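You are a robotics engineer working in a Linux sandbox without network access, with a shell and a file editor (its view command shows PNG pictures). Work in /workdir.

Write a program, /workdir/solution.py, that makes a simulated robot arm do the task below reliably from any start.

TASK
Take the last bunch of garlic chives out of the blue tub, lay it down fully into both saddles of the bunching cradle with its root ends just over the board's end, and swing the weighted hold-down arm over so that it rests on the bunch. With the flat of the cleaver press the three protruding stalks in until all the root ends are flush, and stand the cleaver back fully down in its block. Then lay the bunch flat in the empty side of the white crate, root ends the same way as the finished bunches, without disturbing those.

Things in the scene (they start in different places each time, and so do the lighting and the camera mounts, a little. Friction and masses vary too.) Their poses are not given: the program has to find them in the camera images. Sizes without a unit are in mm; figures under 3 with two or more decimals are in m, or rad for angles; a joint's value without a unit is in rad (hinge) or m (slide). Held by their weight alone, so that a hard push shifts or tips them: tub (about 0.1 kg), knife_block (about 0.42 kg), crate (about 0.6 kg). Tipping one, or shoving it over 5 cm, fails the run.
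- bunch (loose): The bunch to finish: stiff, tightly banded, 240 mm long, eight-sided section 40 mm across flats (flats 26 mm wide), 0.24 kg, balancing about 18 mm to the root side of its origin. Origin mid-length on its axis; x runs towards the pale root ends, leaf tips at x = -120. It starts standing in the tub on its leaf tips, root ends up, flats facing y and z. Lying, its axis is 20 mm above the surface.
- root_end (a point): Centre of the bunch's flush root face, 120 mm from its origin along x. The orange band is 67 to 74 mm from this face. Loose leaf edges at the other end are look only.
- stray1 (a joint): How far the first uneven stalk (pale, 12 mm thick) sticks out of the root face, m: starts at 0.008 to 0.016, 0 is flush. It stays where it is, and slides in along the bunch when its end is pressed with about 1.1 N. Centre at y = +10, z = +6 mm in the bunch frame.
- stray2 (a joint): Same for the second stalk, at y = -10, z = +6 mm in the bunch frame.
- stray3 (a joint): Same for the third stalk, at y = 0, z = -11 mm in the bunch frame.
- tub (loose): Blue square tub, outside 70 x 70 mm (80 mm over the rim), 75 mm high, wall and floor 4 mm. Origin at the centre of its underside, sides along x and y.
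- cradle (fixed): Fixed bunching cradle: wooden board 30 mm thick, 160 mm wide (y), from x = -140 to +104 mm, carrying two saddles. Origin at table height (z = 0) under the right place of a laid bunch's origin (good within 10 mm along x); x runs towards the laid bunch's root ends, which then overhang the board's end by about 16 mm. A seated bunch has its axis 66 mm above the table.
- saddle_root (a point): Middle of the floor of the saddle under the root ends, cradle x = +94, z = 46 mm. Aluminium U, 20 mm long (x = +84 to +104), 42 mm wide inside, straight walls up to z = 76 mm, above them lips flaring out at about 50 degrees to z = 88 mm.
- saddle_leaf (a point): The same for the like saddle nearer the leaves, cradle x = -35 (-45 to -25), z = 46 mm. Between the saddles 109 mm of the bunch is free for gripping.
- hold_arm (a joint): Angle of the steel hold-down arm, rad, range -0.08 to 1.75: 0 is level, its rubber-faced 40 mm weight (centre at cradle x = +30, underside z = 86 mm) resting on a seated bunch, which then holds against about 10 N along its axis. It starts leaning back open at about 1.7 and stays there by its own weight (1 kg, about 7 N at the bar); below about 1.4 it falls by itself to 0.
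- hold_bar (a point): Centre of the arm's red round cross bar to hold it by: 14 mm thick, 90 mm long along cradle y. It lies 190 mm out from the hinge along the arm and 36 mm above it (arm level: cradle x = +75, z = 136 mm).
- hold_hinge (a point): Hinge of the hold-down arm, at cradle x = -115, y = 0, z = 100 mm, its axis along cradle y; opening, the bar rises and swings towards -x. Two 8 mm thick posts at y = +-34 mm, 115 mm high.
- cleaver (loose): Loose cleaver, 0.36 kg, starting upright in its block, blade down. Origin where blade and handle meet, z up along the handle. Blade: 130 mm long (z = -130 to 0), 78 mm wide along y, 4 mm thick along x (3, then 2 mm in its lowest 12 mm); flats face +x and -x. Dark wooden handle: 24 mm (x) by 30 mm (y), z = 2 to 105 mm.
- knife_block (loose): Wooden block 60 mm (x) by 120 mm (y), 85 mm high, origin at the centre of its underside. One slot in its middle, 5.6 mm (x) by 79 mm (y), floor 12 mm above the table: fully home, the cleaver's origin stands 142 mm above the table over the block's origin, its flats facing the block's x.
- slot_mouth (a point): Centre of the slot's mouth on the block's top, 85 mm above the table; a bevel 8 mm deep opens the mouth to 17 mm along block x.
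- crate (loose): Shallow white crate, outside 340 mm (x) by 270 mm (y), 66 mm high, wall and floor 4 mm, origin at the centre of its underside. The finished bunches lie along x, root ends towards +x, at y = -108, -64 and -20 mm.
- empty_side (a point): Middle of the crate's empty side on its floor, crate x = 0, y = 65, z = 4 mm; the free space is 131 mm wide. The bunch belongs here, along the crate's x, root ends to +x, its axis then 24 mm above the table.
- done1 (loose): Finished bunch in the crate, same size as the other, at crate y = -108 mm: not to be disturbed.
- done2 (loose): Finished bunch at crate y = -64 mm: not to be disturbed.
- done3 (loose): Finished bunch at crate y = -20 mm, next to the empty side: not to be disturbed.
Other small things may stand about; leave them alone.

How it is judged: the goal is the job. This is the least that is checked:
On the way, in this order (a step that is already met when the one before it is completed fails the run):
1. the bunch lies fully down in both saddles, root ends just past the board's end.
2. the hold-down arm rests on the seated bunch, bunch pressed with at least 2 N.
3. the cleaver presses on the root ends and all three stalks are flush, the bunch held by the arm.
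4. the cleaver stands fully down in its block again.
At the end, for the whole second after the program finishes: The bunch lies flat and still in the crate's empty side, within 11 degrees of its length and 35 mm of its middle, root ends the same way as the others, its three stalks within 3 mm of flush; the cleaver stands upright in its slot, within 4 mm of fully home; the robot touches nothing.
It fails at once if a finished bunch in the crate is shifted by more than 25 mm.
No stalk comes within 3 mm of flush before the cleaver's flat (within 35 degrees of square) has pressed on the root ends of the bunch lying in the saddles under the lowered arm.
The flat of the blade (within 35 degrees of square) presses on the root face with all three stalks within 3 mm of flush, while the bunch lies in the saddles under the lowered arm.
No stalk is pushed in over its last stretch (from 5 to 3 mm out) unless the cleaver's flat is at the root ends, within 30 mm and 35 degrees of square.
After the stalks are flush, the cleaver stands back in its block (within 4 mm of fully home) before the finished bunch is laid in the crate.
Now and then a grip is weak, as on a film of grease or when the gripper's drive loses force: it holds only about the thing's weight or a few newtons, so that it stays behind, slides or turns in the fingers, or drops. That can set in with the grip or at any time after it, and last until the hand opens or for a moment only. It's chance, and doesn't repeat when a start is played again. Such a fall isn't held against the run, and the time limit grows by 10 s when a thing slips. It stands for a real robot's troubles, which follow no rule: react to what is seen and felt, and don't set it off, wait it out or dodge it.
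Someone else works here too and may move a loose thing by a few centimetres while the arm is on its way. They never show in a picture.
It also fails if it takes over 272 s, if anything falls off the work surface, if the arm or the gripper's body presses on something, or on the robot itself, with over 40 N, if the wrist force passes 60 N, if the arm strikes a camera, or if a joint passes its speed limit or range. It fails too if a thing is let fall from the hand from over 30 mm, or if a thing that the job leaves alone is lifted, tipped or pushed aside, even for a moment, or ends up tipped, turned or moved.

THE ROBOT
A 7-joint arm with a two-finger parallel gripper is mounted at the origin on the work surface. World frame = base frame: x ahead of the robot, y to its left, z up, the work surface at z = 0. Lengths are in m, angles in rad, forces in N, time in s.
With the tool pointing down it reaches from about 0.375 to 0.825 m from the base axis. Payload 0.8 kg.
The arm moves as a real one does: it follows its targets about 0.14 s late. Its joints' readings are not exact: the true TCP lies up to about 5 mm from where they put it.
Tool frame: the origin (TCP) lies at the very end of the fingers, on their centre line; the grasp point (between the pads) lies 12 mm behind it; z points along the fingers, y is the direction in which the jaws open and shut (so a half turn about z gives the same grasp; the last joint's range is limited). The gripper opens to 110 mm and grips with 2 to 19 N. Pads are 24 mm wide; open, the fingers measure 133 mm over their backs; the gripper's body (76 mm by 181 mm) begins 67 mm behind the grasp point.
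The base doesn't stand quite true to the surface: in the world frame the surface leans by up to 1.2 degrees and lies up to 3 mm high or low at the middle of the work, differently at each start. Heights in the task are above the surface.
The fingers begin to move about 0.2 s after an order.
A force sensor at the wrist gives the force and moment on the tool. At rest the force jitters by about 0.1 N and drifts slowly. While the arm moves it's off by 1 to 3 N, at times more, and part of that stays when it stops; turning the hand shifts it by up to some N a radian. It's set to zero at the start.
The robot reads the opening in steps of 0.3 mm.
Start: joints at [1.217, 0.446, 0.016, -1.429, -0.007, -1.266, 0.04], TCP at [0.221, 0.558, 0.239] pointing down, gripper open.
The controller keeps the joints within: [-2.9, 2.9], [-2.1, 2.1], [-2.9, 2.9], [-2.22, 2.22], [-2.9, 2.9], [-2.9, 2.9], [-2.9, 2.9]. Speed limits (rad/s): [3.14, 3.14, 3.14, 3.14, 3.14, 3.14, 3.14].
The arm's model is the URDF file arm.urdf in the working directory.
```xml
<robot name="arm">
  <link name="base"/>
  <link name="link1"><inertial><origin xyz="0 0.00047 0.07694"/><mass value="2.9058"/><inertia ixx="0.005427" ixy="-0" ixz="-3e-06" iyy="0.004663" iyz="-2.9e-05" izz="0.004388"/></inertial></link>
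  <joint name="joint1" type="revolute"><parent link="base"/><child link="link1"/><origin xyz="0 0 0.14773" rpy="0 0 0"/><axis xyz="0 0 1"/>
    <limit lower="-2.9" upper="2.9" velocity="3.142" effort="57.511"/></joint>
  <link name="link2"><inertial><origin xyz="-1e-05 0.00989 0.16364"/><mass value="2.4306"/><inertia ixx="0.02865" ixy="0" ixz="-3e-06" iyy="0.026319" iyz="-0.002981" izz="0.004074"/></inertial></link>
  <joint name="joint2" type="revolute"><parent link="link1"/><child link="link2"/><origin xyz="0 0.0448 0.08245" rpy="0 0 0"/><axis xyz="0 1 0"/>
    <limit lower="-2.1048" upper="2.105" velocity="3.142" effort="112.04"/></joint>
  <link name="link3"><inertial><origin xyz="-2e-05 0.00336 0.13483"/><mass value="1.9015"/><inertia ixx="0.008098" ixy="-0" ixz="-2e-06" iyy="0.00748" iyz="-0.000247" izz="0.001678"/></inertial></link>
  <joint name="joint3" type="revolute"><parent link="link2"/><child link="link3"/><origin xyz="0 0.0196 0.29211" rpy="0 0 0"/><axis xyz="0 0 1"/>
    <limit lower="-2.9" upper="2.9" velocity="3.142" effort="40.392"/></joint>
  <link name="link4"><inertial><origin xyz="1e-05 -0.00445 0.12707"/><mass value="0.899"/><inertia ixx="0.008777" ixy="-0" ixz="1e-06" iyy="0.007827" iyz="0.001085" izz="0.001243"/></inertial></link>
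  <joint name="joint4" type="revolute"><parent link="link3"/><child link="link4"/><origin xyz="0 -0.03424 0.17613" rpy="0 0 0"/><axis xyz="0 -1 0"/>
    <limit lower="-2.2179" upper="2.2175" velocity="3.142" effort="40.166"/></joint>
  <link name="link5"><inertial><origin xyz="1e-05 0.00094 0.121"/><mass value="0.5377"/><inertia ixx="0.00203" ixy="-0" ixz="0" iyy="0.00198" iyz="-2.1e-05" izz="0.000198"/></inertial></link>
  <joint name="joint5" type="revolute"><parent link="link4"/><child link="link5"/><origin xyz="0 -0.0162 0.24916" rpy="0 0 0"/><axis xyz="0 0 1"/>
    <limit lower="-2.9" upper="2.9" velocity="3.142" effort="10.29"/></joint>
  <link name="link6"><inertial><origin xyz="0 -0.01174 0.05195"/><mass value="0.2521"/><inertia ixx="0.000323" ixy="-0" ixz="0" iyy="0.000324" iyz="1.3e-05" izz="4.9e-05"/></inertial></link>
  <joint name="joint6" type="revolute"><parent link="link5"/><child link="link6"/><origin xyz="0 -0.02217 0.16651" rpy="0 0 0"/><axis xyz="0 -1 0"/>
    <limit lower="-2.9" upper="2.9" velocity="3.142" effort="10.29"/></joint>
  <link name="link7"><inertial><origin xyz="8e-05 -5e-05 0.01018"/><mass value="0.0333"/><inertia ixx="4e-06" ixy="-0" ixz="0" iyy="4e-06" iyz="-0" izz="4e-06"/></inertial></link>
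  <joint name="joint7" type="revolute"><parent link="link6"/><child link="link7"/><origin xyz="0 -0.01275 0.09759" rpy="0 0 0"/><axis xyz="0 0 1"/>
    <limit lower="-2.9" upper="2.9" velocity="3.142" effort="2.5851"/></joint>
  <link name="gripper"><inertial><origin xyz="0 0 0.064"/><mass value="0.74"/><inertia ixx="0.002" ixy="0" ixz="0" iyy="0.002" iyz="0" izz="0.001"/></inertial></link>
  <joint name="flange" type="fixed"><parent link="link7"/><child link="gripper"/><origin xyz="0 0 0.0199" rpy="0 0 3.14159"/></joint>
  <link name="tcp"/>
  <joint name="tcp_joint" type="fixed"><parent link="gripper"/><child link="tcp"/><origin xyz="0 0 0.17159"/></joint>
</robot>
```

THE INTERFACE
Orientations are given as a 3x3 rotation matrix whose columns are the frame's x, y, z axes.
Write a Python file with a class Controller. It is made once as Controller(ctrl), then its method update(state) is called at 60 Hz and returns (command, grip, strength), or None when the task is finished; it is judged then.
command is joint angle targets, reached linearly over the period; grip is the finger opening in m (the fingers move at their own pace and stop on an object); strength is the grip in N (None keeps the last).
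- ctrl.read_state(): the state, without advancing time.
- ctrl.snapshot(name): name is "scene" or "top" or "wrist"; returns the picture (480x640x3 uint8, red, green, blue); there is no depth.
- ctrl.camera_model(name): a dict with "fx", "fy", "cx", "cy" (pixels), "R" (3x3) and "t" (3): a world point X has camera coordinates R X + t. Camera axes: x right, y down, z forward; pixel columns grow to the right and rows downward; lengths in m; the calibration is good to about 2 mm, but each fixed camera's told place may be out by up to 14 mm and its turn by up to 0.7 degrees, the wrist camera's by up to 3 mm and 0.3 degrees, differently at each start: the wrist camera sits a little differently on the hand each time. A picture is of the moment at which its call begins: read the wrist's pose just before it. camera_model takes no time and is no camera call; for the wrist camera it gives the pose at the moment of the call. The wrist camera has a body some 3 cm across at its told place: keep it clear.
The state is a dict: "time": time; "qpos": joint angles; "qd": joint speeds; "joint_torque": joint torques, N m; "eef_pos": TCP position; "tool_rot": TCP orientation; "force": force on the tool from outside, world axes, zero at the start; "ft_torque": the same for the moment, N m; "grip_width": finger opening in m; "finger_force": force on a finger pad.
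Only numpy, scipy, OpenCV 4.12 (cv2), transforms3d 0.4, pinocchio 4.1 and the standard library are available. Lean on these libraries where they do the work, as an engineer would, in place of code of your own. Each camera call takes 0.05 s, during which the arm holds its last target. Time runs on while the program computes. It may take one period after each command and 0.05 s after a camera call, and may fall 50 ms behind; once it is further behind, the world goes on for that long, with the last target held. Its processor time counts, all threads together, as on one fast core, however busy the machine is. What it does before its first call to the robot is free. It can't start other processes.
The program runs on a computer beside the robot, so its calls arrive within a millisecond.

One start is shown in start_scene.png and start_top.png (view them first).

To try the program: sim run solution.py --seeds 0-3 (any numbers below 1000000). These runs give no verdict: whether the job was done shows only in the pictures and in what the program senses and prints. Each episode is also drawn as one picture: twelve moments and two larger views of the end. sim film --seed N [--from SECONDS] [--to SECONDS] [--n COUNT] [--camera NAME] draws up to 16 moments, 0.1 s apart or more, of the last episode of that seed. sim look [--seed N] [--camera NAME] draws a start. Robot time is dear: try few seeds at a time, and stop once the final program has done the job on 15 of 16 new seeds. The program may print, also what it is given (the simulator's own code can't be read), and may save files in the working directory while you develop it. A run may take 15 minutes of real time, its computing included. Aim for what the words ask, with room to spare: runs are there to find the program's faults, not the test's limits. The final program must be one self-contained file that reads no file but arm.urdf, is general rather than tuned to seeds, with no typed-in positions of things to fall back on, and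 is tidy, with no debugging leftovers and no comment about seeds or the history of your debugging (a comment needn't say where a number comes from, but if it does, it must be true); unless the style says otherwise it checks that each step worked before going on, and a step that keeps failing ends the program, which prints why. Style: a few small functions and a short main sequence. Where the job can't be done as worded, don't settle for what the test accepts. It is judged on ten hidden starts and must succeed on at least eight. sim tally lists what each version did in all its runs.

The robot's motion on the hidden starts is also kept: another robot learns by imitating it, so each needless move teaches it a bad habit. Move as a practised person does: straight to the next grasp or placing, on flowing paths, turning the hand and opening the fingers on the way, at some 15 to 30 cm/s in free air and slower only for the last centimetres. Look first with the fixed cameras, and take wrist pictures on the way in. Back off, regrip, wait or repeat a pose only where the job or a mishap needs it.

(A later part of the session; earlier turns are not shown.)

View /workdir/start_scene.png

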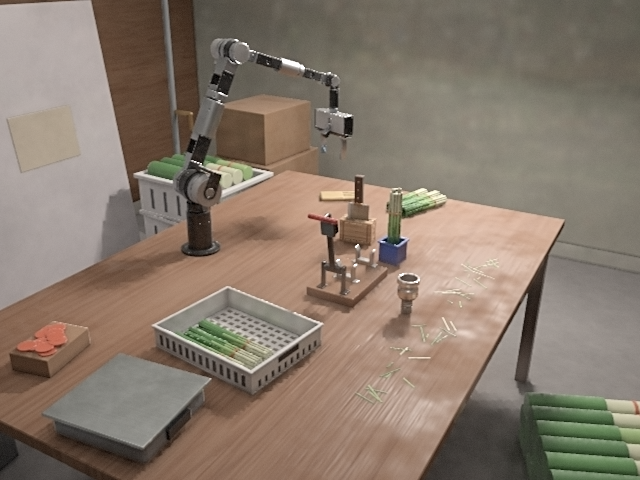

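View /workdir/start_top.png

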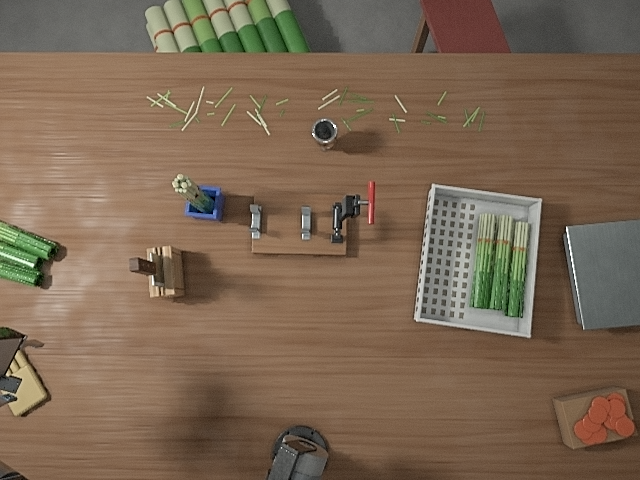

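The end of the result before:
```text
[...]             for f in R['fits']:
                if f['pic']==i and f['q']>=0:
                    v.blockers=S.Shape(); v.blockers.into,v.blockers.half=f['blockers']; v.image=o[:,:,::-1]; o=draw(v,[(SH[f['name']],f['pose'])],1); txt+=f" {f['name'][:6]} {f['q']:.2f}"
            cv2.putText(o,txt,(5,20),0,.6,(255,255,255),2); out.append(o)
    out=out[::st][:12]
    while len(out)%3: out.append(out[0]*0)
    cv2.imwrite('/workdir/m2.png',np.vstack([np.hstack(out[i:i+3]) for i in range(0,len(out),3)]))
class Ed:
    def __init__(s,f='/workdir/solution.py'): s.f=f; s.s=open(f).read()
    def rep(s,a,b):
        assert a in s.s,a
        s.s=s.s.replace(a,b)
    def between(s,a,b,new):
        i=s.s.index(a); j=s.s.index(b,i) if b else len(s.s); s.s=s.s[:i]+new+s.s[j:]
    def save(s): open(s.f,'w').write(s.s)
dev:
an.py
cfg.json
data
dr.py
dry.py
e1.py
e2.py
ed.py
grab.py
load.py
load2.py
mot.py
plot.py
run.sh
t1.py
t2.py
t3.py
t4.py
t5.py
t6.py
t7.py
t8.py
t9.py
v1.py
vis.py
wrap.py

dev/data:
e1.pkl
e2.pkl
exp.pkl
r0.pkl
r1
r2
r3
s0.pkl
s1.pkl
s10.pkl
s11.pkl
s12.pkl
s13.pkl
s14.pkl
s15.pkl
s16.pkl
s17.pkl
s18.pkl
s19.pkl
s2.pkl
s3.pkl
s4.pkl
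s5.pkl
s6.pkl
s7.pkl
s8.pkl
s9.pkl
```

```bash
cd /workdir && sed -n 520,830p solution.py
```

```bash
cd /workdir && sed -n 831,1138p solution.py
```

```text
        q = self.q
        for c in np.linspace(self.target, to_coords(T), 10):
            q = self.solve(from_coords(c), q)
        return (np.maximum(0, 1 - (self.model.upperPositionLimit - abs(q)) / 0.5) ** 2).sum()

    def crowding(self, opening):
        """A function that tells how badly the hand, with what it holds, comes near things at some poses."""
        shape = BODY.carrying(fingers(opening), EYE)
        if self.held:
            shape = shape.carrying(self.held.shape, self.held.local())
        points = np.vstack([apply(t.pose, t.shape.points[::3]) for t in self.things if t is not self.held and not t.lost])

        def at(T):
            local = (points - T[:3, 3]) @ T[:3, :3]
            near = local[(abs(local + (0, 0, 0.08)) < (0.2, 0.14, 0.29)).all(1)]
            return max(0, 0.05 / (shape.distance(near).min(initial=1) + 0.01) - 1)
        return lambda poses: sum(map(at, poses))

    def tick(self):
        self.trail.append(self.target)
        step = self.solve(from_coords(SMOOTH @ self.trail + np.r_[self.give, 0, 0, 0]), self.q) - self.q
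        self.q = self.q + step / max(1, abs(step).max() / (2.3 * DT))
        self.pace += 0.2 * (np.clip(2.4 - abs(step).max() / DT, 0.3, 1) - self.pace)
        if self.ahead:
            self.ahead -= 1
        else:
            yield self.q, self.opening, self.strength
            self.wrenches.append(np.r_[self.state["force"], self.state["ft_torque"]])
        next(self.watcher, None)
        if self.held:
            self.check_grip()

    def grip_is_poor(self):
        slid = norm(self.held.shift[:2]) if self.held.base is self.hand else 0
        return self.state["finger_force"] < 0.85 * self.strength or slid > 12 * MM

    def check_grip(self):
        """Raise if the thing is gone, or if the grip is poor while the thing can still be put back."""
        thing = self.held
        if self.state["grip_width"] < self.width - 8 * MM:
            self.held, thing.lost = None, True
            raise Mishap(f"the {thing.name} slipped out of the fingers")
        if self.taken_at is not None:
            away = self.pose[:3, 3] - self.taken_at[:3, 3]
            if norm(away[:2]) > 27 * MM or away[2] > 62 * MM:
                self.taken_at = None
            elif self.grip_is_poor():
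                raise Mishap(f"the grip on the {thing.name} is weak")

    def wait(self, seconds, until=lambda: False):
        for _ in range(round(seconds / DT)):
            if not until():
                yield from self.tick()

    def halt(self):
        """Stop where the hand is."""
        self.target, self.give = to_coords(self.pose), np.zeros(3)
        self.trail.extend([self.target] * len(SMOOTH))

    def follow(self, points, speed, until=lambda: False, soft=lambda: (), ease=None, linger=0):
        """Run along the spline of points(), which may change on the way; True if stopped by until().

        The hand gives way to forces along the unit vectors soft(), and slows to `ease` at both ends.
        """
        s, moving = 0, norm((self.trail[-1] - self.trail[-3])[:3]) / (2 * DT)
        while s < 1 or linger > 0:
            path, limit = spline(points()), speed
            if ease:
                limit = min(speed, *(max(ease, moving), ease) + 3.5 * norm(path([0, 1])[:, :3] - self.target[:3], axis=1))
            rate, linger = path(s, 1), linger - DT * (s == 1)
            s = min(1, s + self.pace * DT / max(norm(rate[:3]) / limit, norm(rate[3:]) / TURN, 0.1))
            self.target = path(s)
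            for axis in soft():
                push = np.clip(self.pushed(axis), -12, 12)
                self.give = self.give + axis * (push - np.clip(push, -1.2, 1.2)) * 2 * MM * DT
            yield from self.tick()
            if until():
                self.halt()
                return True
            if norm(np.mean(list(self.wrenches)[-2:], axis=0)[:3]) > 28:
                raise Mishap("the hand met something hard")
        return False

    def go(self, *goals, speed=NEAR, **options):
        """Move by way of some hand poses."""
        points = [self.target, *map(to_coords, goals)]
        return (yield from self.follow(lambda: points, speed, **options))

    def move(self, *offsets, **options):
        """Move by way of some offsets from the present target."""
        return (yield from self.go(*[pose(*d) @ from_coords(self.target) for d in offsets], **options))

    def fly(self, goal, leave, arrive, opening=None):
        """One flowing arc to goal(), setting off along `leave`, coming in from `arrive`, clear of things."""
        give, self.give = np.r_[self.give, 0, 0, 0], np.zeros(3)
        self.target, self.trail = self.target + give, deque([c + give for c in self.trail], len(SMOOTH))
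        start, backwards = self.target, -goal()[:3, 2]
        size = min(1, norm(goal()[:3, 3] - start[:3]) / 0.12)
        crowding = self.crowding(self.width if self.held else opening or self.opening)

        def points(up, inward, back):
            end = to_coords(goal())
            after, before = start + np.r_[size * leave, 0, 0, 0], end + np.r_[size * arrive + back * backwards, 0, 0, 0]
            middle = (after + before) / 2
            middle[:3] += np.r_[-inward * unit(middle[:2]), up] + back * backwards / 2
            return [start, after, middle, before, end]

        def cost(detour):
            path = spline(points(*detour))(np.linspace(0.08, 0.92, 14))
            poses, length = [from_coords(c) for c in path], norm(np.diff(path[:, :3], axis=0), axis=1).sum()
            cramped = sum(max(0, 0.5 - norm(apply(T, WRIST) - SHOULDER)) for T in poses)
            return crowding(poses) + 6 * length + 10 * cramped

        def set_fingers():
            if opening and (opening > self.opening or size < 1 or norm(self.pose[:3, 3] - start[:3]) > 0.07):
                self.opening = opening

        ups, detour = (0, 0.05, 0.11, 0.18), (0, 0, 0)
        if size == 1:
            _, inward, _ = min(product(ups, (0, 0.08, 0.16), (0,)), key=cost)
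            detour = min(product(ups, (inward,), (0, 0.04, 0.08)), key=cost)
        yield from self.follow(lambda: points(*detour), FAST, until=set_fingers, ease=0.06)

    def close(self, thing, width):
        self.opening = 0
        yield from self.wait(0.3)
        yield from self.wait(1.5, lambda: self.state["finger_force"] > 0.9 * self.strength)
        self.width = self.state["grip_width"]
        if not width - 4 * MM < self.width < width + 9 * MM:
            thing.lost = True
            raise Mishap(f"the fingers closed to {self.width / MM:.0f} mm on the {thing.name}")
        self.held, self.taken_at = thing, self.pose

    def release(self, opening):
        self.held, self.opening, self.strength = None, opening, STRONG
        yield from self.wait(1, lambda: self.state["grip_width"] > min(opening - MM, self.width + 4 * MM))

    def view(self):
        self.hand.pose, camera = self.pose, self.ctrl.camera_model("wrist")
        view = View(self.ctrl.snapshot("wrist"), camera, self.hand.pose @ self.mount @ inv(self.hand.pose))
        view.blockers = Shape().carrying(fingers(self.state["grip_width"]), self.hand.pose)
        return view

    def calibrate(self):
        """Find how the wrist camera sits from where it sees the open pads."""
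        pads, view = Thing("pads", PADS), self.view()
        pads.put(self.hand, EYE, play((4, 4, 4, 1e-4, 1e-4, 1e-4), (6, 5, 0, 0, 0, 0)))
        view.blockers = None
        pads.shift = search(view, pads, PADS, 2)[1]
        for _ in range(2):
            pads.shift = refine(view, pads, PADS, pads.shift)[1]
        self.mount = pads.local()

    def in_sight(self, thing):
        camera = self.ctrl.camera_model("wrist")
        q = apply(thing.pose, thing.shape.points[::5]) @ np.transpose(camera["R"]) + camera["t"]
        return (abs(q[:, :2]) < q[:, 2:] * (0.77, 0.55)).all(1).mean() > 0.35

    def fitting(self, things):
        view = self.view()
        hand = view.blockers
        for thing in things:
            yield from track(view, thing, self.things, hand)
            yield

    def watching(self, things):
        """The target is held during a picture, so it runs ahead just before and catches up just after."""
        yield from range(12)
        while things:
            due = self.state["time"] + 0.1
            if any(map(self.in_sight, things)):
                due, self.ahead = due + 0.3, 2
                yield from range(3)
                self.ahead = 1
                yield from self.fitting(things)
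            while self.state["time"] < due:
                yield

    def watch(self, *things):
        """Keep fitting these things to wrist pictures while moving."""
        for thing in things:
            thing.seen = False
        self.watcher = self.watching(things)

    def look(self, *things):
        """Fit these things to one picture now; True if the last of them was seen."""
        self.watch(*things)
        self.watch()
        for _ in self.fitting(things):
            yield from self.tick()
        return things[-1].seen


# ---------------------------------------------------------------- the job

def bunch_grasp(x, tilt=0.0, turn=0.0):
    """The hand in the bunch's frame: across it at x, leaning towards the root ends."""
    return pose(x, ry=tilt) @ pose(rx=np.pi, rz=turn) @ inv(PINCH)


def inward(T):
    """The y axis of T, or its opposite, whichever points towards the robot."""
    return -T[:3, 1] * np.sign(T[:3, 1] @ T[:3, 3])


def level(T):
    """The place and heading of T, flat on its base."""
    return pose(*T[:2, 3], rz=np.arctan2(T[1, 0], T[0, 0]))


class Controller:
    def __init__(self, ctrl):
        self.things = [Thing("tub", TUB), Thing("cradle", CRADLE), Thing("knife block", BLOCK), Thing("crate", CRATE),
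                       Thing("bunch", BUNCH), Thing("cleaver", CLEAVER), Thing("hold-down arm", HOLD_ARM)]
        self.tub, self.cradle, self.block, self.crate, self.bunch, self.cleaver, self.arm = self.things
        self.table = Frame()  # from where the top camera puts things to where the hand finds them
        self.ctrl, self.robot, self.job = ctrl, Robot(ctrl, self.things), self.main()

    def update(self, state):
        self.robot.state = state
        return next(self.job, None)

    def main(self):
        try:
            self.find_things()
            yield from self.attempt(self.lay_in_cradle)
            yield from self.attempt(self.swing_arm, 0)
            yield from self.attempt(self.press_stalks)
            yield from self.attempt(self.stand_cleaver)
            yield from self.attempt(self.swing_arm, ARM_OPEN)
            yield from self.attempt(self.lay_in_crate)
            print("Done.")
        except Mishap as why:
            print("Giving up:", why)

    def attempt(self, step, *arguments):
        for failures in range(6):
            try:
                if failures:
                    yield from self.recover()
                return (yield from step(*arguments))
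            except Mishap as why:
                print(f"{step.__name__}: {why}")
        raise Mishap(f"{step.__name__} keeps failing")

    def top_view(self):
        return View(self.ctrl.snapshot("top"), self.ctrl.camera_model("top"), inv(self.table.pose))

    def find_things(self):
        self.robot.calibrate()
        tub, self.surveyed, block, crate = survey(self.top_view())
        self.tub.put(Frame(), tub, LOOSE * (1, 1, 2, 1, 1, 1))
        self.cradle.put(Frame(), self.surveyed, LOOSE * (1, 1, 1.5, 1.5, 1.5, 0.3))
        self.block.put(self.table, block, LOOSE)
        self.crate.put(self.table, crate, LOOSE)
        self.bunch.put(self.tub, IN_TUB, BUNCH_STANDING)
        self.set_cleaver_home()
        self.set_arm(ARM_OPEN)

    def set_cleaver_home(self):
        self.cleaver.put(self.block, IN_BLOCK, SLOTTED, pose(z=50 * MM))

    def set_arm(self, angle):
        self.arm_angle = angle
        self.arm.put(self.cradle, HINGE @ pose(ry=-angle), HINGED, HINGE @ pose(rx=np.pi / 2))

    def hand_for(self, thing, base, local):
        """The hand pose that brings the held thing to `local` on the base."""
        return base.pose @ local @ inv(thing.local())

    def held_in(self, base):
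        """The pose of the held thing on a base."""
        return inv(base.pose) @ self.robot.pose @ self.robot.held.local()

    def take(self, thing, grasp, width, leave, arrive):
        """Fly to a grasp (a hand pose in the thing's frame) while watching the thing, and close on it."""
        r = self.robot
        watched = [t for t in (thing.base, thing) if isinstance(t, Thing)]
        r.watch(*watched)
        yield from r.fly(lambda: thing.pose @ grasp, leave, arrive, width + (0.05 if thing.base is not self.table else 0.03))
        if not any(t.seen for t in watched) and not (yield from r.look(*watched)):
            thing.lost = True
            raise Mishap(f"the {thing.name} is not where it was")
        r.watch()
        r.tare()
        yield from r.close(thing, width)
        self.holder = thing.base, thing.local(), thing.play, thing.plane
        if thing is self.bunch:
            thing.put(r.hand, inv(grasp), BUNCH_HELD, PINCH @ pose(rx=np.pi / 2) @ pose(rz=np.arctan2(grasp[0, 2], grasp[0, 0])))
        else:
            thing.put(r.hand, inv(grasp), HELD, PINCH @ pose(rx=np.pi / 2))
        r.watch(thing)

    # -- the bunch

    def take_from_tub(self):
        """Grasp the standing bunch from the side, so that the hand is nearly upright once it lies."""
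        r, bunch = self.robot, self.bunch
        crowding = r.crowding(0.09)

        def cost(option):
            T = bunch.pose @ pose(rx=option[0]) @ bunch_grasp(18 * MM, option[1])
            there = self.cradle.pose @ pose(0.024, 0, 0.1) @ bunch_grasp(18 * MM, option[1])
            return (crowding([pose(*0.06 * UP - 0.04 * T[:3, 2]) @ T, T, there]) + 3 * r.strain(T)
                    + norm((to_coords(T) - to_coords(there))[3:]))

        roll, tilt = min(product(np.arange(4) * np.pi / 2, (0.48, 0.35)), key=cost)
        grasp = pose(rx=roll) @ bunch_grasp(18 * MM, tilt)
        yield from self.take(bunch, grasp, 40 * MM, 0.03 * UP, 0.05 * UP - 0.07 * (bunch.pose @ grasp)[:3, 2])
        if self.cradle.play is not FIXED and norm(self.tub.shift[:2]) < 35 * MM:
            self.table.pose, self.cradle.shift[:3] = pose(*self.tub.shift[:3]), self.tub.shift[:3]
```

```text
        yield from r.move(0.06 * UP, speed=0.15)

    def take_lying_bunch(self):
        r, bunch = self.robot, self.bunch
        crowding = r.crowding(0.07)

        def cost(option):
            T = bunch.pose @ bunch_grasp(option[0], 0, option[1])
            return crowding([T]) + 3 * r.strain(T) + abs(option[0] - 18 * MM) * 30 + option[1] / 5

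        x, turn = min(product((18 * MM, 0, 38 * MM), (0, np.pi)), key=cost)
        grasp = bunch_grasp(x, 0, turn)
        yield from self.take(bunch, grasp, 40 * MM, 0.05 * UP + 0.06 * self.cradle.pose[:3, 0], 0.12 * UP)

    def take_bunch(self):
        """Have the bunch in hand, clear of whatever held it, and square enough in the fingers to be laid."""
        r, bunch, (x, y, z) = self.robot, self.bunch, self.cradle.pose[:3, :3].T
        if r.held is bunch:
            yield from self.set_bunch_aside()
        base, out = bunch.base, max(0, 23 * MM - bunch.local()[0, 3]) * x
        if base is self.tub:
            yield from self.take_from_tub()
        else:
            yield from self.take_lying_bunch()
            if base is self.cradle:  # its leaf tips lie under the hinge
                yield from r.move(out + MM * z, out + 3 * MM * z, out + 0.04 * z, soft=lambda: [y])
            else:
                yield from r.move(0.04 * UP)
        if r.width > 42 * MM:
            raise Mishap("the bunch is held by its corners")

    def set_bunch_aside(self):
        """Lay the held bunch on the table between the cradle and the robot, to take it afresh."""
        r, bunch, cradle = self.robot, self.bunch, self.cradle
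        side, crowding = inward(cradle.pose) @ cradle.pose[:3, 1], r.crowding(r.width)
        at = lambda x, z: self.hand_for(bunch, cradle, pose(x, side * 0.15, z, rx=0.35 * (r.width > 44 * MM)))
        x = min((0, -0.05, 0.05), key=lambda x: crowding([at(x, 0.02)]))
        r.watch(bunch)
        yield from r.fly(lambda: at(x, 0.06), 0.05 * UP, 0.1 * UP)
        r.tare()
        yield from r.go(at(x, 0.01), speed=0.04, until=lambda: r.pushed(UP) > 9, linger=0.4)
        lying = level(self.held_in(self.table))
        yield from r.release(0.08)
        bunch.put(self.table, lying @ pose(z=20 * MM), BUNCH_LYING, lying)
        yield from r.move(0.05 * UP, speed=0.15)

    def lower_into_saddles(self):
        """Come in from the robot's side, where the bunch does not hide the saddles, and lower it clear of the hinge."""
        r, bunch, cradle = self.robot, self.bunch, self.cradle
        at = lambda z: self.hand_for(bunch, cradle, pose(24 * MM, 0, z * MM) @ IN_CRADLE)
        r.watch(bunch, cradle)
        yield from r.fly(lambda: at(56), 0.06 * UP, 0.08 * UP + 0.14 * inward(cradle.pose))
        yield from r.go(at(40), speed=0.05)
        if not cradle.seen:
            raise Mishap("the cradle was not seen")
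        if not -12 * MM < apply(inv(bunch.local()), PINCH[:3, 3])[0] < 46 * MM:
            raise Mishap("the bunch slid too far in the fingers")
        cradle.play, self.table.pose = FIXED, cradle.pose @ inv(self.surveyed)
        r.watch()
        r.tare()
        _, y, z = cradle.pose[:3, :3].T
        height = lambda: self.held_in(cradle)[2, 3] - 66 * MM
        down = lambda: r.pushed(z) > (4 if height() < 7 * MM else 16)
        if not (yield from r.go(at(7), speed=0.06, until=down, soft=lambda: [y])):
            yield from r.go(at(-8), speed=TOUCH, until=down, soft=lambda: [y], linger=0.4)
        if height() > 10 * MM:
            raise Mishap("the bunch does not go down into the saddles")

    def lay_in_cradle(self):
        r, bunch, cradle = self.robot, self.bunch, self.cradle
        if bunch.base is cradle:
            yield from self.take_lying_bunch()
        else:
            yield from self.take_bunch()
            yield from self.lower_into_saddles()
        x, y, z = cradle.pose[:3, :3].T
        r.taken_at = None
        yield from r.move((2 * MM - self.held_in(cradle)[0, 3]) * x, speed=0.05, soft=lambda: [y, z], linger=0.15)
        yield from r.release(OPEN)
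        bunch.put(cradle, IN_CRADLE, BUNCH_SEATED)
        bunch.lost = not (yield from r.look(bunch)) or bunch.quality < 0.8
        if bunch.lost or abs(bunch.local()[0, 3]) > 7 * MM:
            raise Mishap("the bunch does not lie in its place")

    def lies_in_crate(self):
        T = inv(self.crate.pose @ IN_CRATE) @ self.bunch.pose
        return norm(T[:2, 3]) < 22 * MM and abs(T[2, 3]) < 12 * MM and T[0, 0] > np.cos(0.11)

    def lay_in_crate(self):
        r, bunch, crate, cradle = self.robot, self.bunch, self.crate, self.cradle
        if not r.held and self.lies_in_crate():
            return
        yield from self.take_bunch()
        at = lambda z: self.hand_for(bunch, crate, pose(z=z * MM) @ IN_CRATE)
        r.watch(bunch, crate)
        yield from r.fly(lambda: at(26), 0.06 * UP + 0.015 * cradle.pose[:3, 0] + 0.05 * inward(cradle.pose), 0.14 * UP)
        yield from r.go(at(12), speed=0.04)
        if not crate.seen:
            raise Mishap("the crate was not seen")
        r.watch()
        r.tare()
        height = lambda: self.held_in(crate)[2, 3] - 24 * MM
        yield from r.go(at(-12), speed=TOUCH, until=lambda: r.pushed(UP) > (4 if height() < 7 * MM else 12), linger=0.4)
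        if height() > 15 * MM:
            raise Mishap("the bunch does not go down to the crate's floor")
        lying = level(self.held_in(crate))
        yield from r.release(0.07)
        bunch.put(crate, lying @ pose(z=24 * MM), BUNCH_LYING, lying)
        yield from r.move(0.1 * UP, speed=0.2, linger=0.3)
        bunch.lost = not (yield from r.look(crate, bunch))
        if bunch.lost or not self.lies_in_crate():
            raise Mishap("the bunch does not lie right in the crate")

    # -- the hold-down arm

    def swing_arm(self, goal):
        """Pinch the cross bar by its ends, so that it can turn between the pads, and lead it round the hinge."""
        r, arm, cradle = self.robot, self.arm, self.cradle
        if self.arm_angle == goal:
            return
        at = lambda local: cradle.pose @ pose(*apply(local, BAR), rx=np.pi) @ inv(PINCH)
        r.watch(cradle, arm)
        yield from r.fly(lambda: at(arm.local()), 0.07 * UP, 0.08 * UP, OPEN)
        r.watch()
        yield from r.wait(0.1)
        r.tare()
        yield from r.close(arm, 90 * MM)
        hinge, end = cradle.pose @ HINGE, np.clip(goal, -0.005, ARM_OPEN - 0.015)
        arc = [at(HINGE @ pose(ry=-a)) for a in np.linspace(self.arm_angle, end, 14)[1:]]
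        yield from r.go(*arc, speed=0.2, ease=0.03, linger=0.2,
                        soft=lambda: [hinge[:3, 1], unit((r.pose @ PINCH - hinge)[:3, 3])])
        yield from r.release(OPEN)
        self.set_arm(goal)
        arm.lost = not (yield from r.look(cradle, arm)) or abs(arm.shift[5]) > 0.04
        if arm.lost:
            raise Mishap("the hold-down arm did not come to rest")

    # -- the cleaver

    def take_from_block(self):
        """Grasp the handle low by its flat sides, where it resists the pressing best, and draw the blade out."""
        r, cleaver = self.robot, self.cleaver
        grasp = max((pose(z=46 * MM, rx=np.pi, rz=a) @ inv(PINCH) for a in (-np.pi / 2, np.pi / 2)),
                    key=lambda g: (cleaver.pose @ g)[:2, 0] @ cleaver.pose[:2, 3])
        yield from self.take(cleaver, grasp, 24 * MM, 0.07 * UP, 0.13 * UP)
        x, y, z = self.block.pose[:3, :3].T
        yield from r.move(0.075 * z, speed=0.13, soft=lambda: [x, y])

    def take_fallen_cleaver(self):
        """Pinch the handle lightly and raise it over the blade's edge, so that the cleaver swings upright."""
        r, cleaver = self.robot, self.cleaver
        lean = np.arctan2(cleaver.pose[2, 0], cleaver.pose[2, 2])
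        crowding, pivot = r.crowding(0.06), pose(z=50 * MM)
        grasps = [pivot @ pose(ry=lean) @ pose(z=3 * MM, rx=np.pi, rz=a) @ inv(PINCH) for a in (0, np.pi)]
        grasp = min(grasps, key=lambda g: crowding([cleaver.pose @ g]) + 3 * r.strain(cleaver.pose @ g))
        r.strength = 7
        yield from self.take(cleaver, grasp, 30 * MM, 0.03 * UP, 0.1 * UP)
        r.watch()
        r.taken_at, edge = None, r.pose @ cleaver.local() @ pose(z=-130 * MM)
        handle = [(edge @ pose(ry=a) @ pose(z=180 * MM))[:3, 3] for a in np.linspace(0, lean, 7)]
        yield from r.move(*[p - handle[0] for p in handle[1:]], speed=0.12, linger=0.3)
        r.strength = STRONG
        cleaver.put(r.hand, inv(pivot @ pose(ry=-lean) @ inv(pivot) @ grasp), HELD * (1, 1, 1, 2, 2, 2), PINCH @ pose(rx=np.pi / 2))
        yield from r.move(0.04 * UP, linger=0.3)
        yield from r.look(cleaver)

    def press_stalks(self):
        r, cleaver, cradle = self.robot, self.cleaver, self.cradle
        if cleaver.base is not self.block:
            yield from self.stand_cleaver()
        yield from self.take_from_block()
        root = self.bunch.local()[0, 3] + 122 * MM  # where the blade's middle is when its flat is on the root face
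        at = lambda gap: self.hand_for(cleaver, cradle, pose(root + gap * MM, 0, 142 * MM))
        r.watch(cleaver, cradle)
        yield from r.fly(lambda: at(26), 0.04 * UP, 0.12 * UP)
        yield from r.go(at(20), speed=TOUCH)
        if r.grip_is_poor():
            raise Mishap("the grip on the cleaver is too poor to press with")
        r.watch()
        r.tare()
        x = cradle.pose[:3, 0]
        firm = yield from r.go(at(-9), speed=0.016, until=lambda: r.pushed(x) > 6, linger=0.4)
        short = self.held_in(cradle)[0, 3] - root
        yield from r.move(0.012 * x, speed=0.06)
        if firm:
            self.bunch.shift[0] += short
        if not firm or short > 3 * MM:
            raise Mishap("the blade did not come up against the root face")

    def stand_cleaver(self):
        """The slot is only 1 mm wider than the blade: put one corner in, feel for the slot's end, then right it."""
        r, cleaver, block = self.robot, self.cleaver, self.block
        if cleaver.base is block:
            return
        if r.held is not cleaver:
            yield from self.take_fallen_cleaver()
        flip = min((pose(rz=a) for a in (0, np.pi)), key=lambda f: norm(to_coords(self.hand_for(cleaver, block, f @ IN_BLOCK))[3:] - r.target[3:]) + 9 * r.strain(self.hand_for(cleaver, block, f @ IN_BLOCK)))
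        side = np.sign(block.pose[:3, 1] @ block.pose[:3, 3])
        corner = pose(0, -side * 39 * MM, 130 * MM) @ flip
        at = lambda lean, y, z: self.hand_for(cleaver, block, pose(0, side * y * MM, z * MM, rx=-side * lean) @ corner)
        r.watch(cleaver, block)
        yield from r.fly(lambda: at(0.16, 33, 108), 0.12 * UP, 0.04 * UP)
        yield from r.go(at(0.16, 33, 94), speed=0.05)
        if not block.seen:
            raise Mishap("the knife block was not seen")
        r.watch()
        r.tare()
        x, y, z = block.pose[:3, :3].T
        blocked = lambda: r.pushed(z) > 6
        stopped = yield from r.go(at(0.16, 33, 78.5), speed=0.04, until=blocked, soft=lambda: [x])
        if not stopped:
            yield from r.go(at(0.16, 45, 78.5), speed=0.02, until=lambda: abs(r.wrench[3:] @ x) > 0.3 or blocked(), linger=0.2)
            end = side * (self.held_in(block) @ inv(corner))[1, 3] / MM + 1
            print("end", end)
            stopped = yield from r.go(at(0.08, end + 0.3, 78), at(0, end + 1, 76), at(0, end + 1, 66), speed=0.06, until=blocked, soft=lambda: [x])
        if not stopped:
            stopped = yield from r.go(at(0, end + 0.5, 20), until=blocked, soft=lambda: [x, y])
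        if not stopped:
            yield from r.go(at(0, end + 0.5, 0), speed=TOUCH, until=blocked, soft=lambda: [x, y], linger=0.4)
        print("home", self.held_in(block)[:3, 3] / MM)
        if self.held_in(block)[2, 3] > 149 * MM:
            raise Mishap("the blade does not go down into the slot")
        yield from r.release(OPEN)
        self.set_cleaver_home()
        cleaver.lost = not (yield from r.look(block, cleaver)) or cleaver.shift[2] > 4 * MM
        if cleaver.lost:
            raise Mishap("the cleaver does not stand in its block")
        yield from r.move(0.04 * UP, speed=0.2)

    # -- mishaps

    def recover(self):
        """Put back what is barely taken, back off with what is still held, and look for what is lost."""
        r = self.robot
        r.halt()
        r.watch()
        thing, taken_at, r.taken_at = r.held, r.taken_at, None
        if thing and (taken_at is not None or thing is self.arm):
            if taken_at is not None:
                yield from r.move((taken_at - r.pose)[2, 3] * UP, until=lambda: r.pushed(UP) > 8, linger=0.2)
            yield from r.release(min(OPEN, r.width + 0.03))
            if thing is not self.arm:
                thing.put(*self.holder)
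            thing.lost = not (yield from r.look(thing))
        elif thing:
            yield from r.move(0.04 * UP, linger=0.2)
        else:
            yield from r.release(max(r.opening, min(OPEN, r.width + 0.04)))
        for thing in self.things:
            if thing.lost:
                yield from self.find_again(thing)

    def homes(self, thing):
        """Try the thing in each of its usual places."""
        if thing is self.arm:
            yield from (self.set_arm(angle) for angle in (0, ARM_OPEN))
        elif thing is self.cleaver:
            yield self.set_cleaver_home()
        else:
            yield thing.put(self.tub, IN_TUB, BUNCH_STANDING)
            yield thing.put(self.cradle, IN_CRADLE, BUNCH_SEATED)

    def find_again(self, thing):
        """Rise, look down, and find a lost thing in one of its usual places or lying about."""
        r = self.robot
        over = r.target * (1, 1, 0, 0, 0, 1) + (0, 0, 0.36, 0, 0, 0)
        if thing is self.arm:
            over = to_coords(self.cradle.pose @ pose(-0.09, 0, 0.36, rx=np.pi))
        over[:2] = unit(over[:2]) * np.clip(norm(over[:2]), 0.48, 0.66)
        yield from r.fly(lambda: from_coords(over), 0.08 * UP - 0.04 * r.pose[:3, 2], 0 * UP, OPEN)
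        yield from r.wait(0.5)
        yield from r.look(self.tub, self.block, self.crate)
        view = r.view()
        hand, best = view.blockers, (0, None)
        for index, _ in enumerate(self.homes(thing)):
            list(track(view, thing, self.things, hand))
            print("home", index, thing.quality, thing.shift)
            if thing.seen and thing.quality > (0.74 if thing is self.bunch else 0.4):
                thing.lost = False
                return
        if thing is not self.arm:
            view.blockers = hand
            thing.lost = not (self.find_fallen(thing, view, 3) or self.find_fallen(thing, self.top_view(), 1))
        if thing.lost:
            r.target = r.target + (0, 0, 0, 0, 0, 0.7)
            raise Mishap(f"the {thing.name} is nowhere to be seen")

    def find_fallen(self, thing, view, scale):
        if thing is self.bunch:
            spots, attitudes = blobs(view, view.bunch_maps()[1] - 0.7, 0.04)[:3], [pose(0.035, 0, 0.02)]
            good, loose = 0.7, BUNCH_LYING
        else:
            spots, good, loose = handle_spots(view, 0.03, 7 * scale)[:4], 0.38, FALLEN
            attitudes = [pose(z=0.002 + 0.18 * np.sin(a), ry=np.pi / 2 - a) @ pose(z=-0.05) for a in (0.09, 0.35, 0.7)]
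        planes = planes_at([apply(inv(self.table.pose), p) for p in spots], 2 * np.pi, np.pi / 6)
        for quality, local in find(view, thing, self.table, planes, attitudes, loose, scale):
            in_crate = inv(self.crate.local()) @ local
            print("fallen", quality, local[:3, 3])
            if quality > good and (abs(in_crate[:3, 3] - (0, -0.064, 0.02)) > (0.1, 0.066, 0.025)).any():
                axis = local[:3, 0 if thing is self.bunch else 2]
                plane = pose(*local[:2, 3], 0.02, rz=np.arctan2(axis[1], axis[0]))
                if thing is self.bunch:
                    thing.put(self.table, plane, loose, plane)
                    thing.shift[2:5] = local[2, 3] - 0.02, 0, -np.arcsin(axis[2])
                else:
                    thing.put(self.table, local, loose, plane)
                return True
        return False
```

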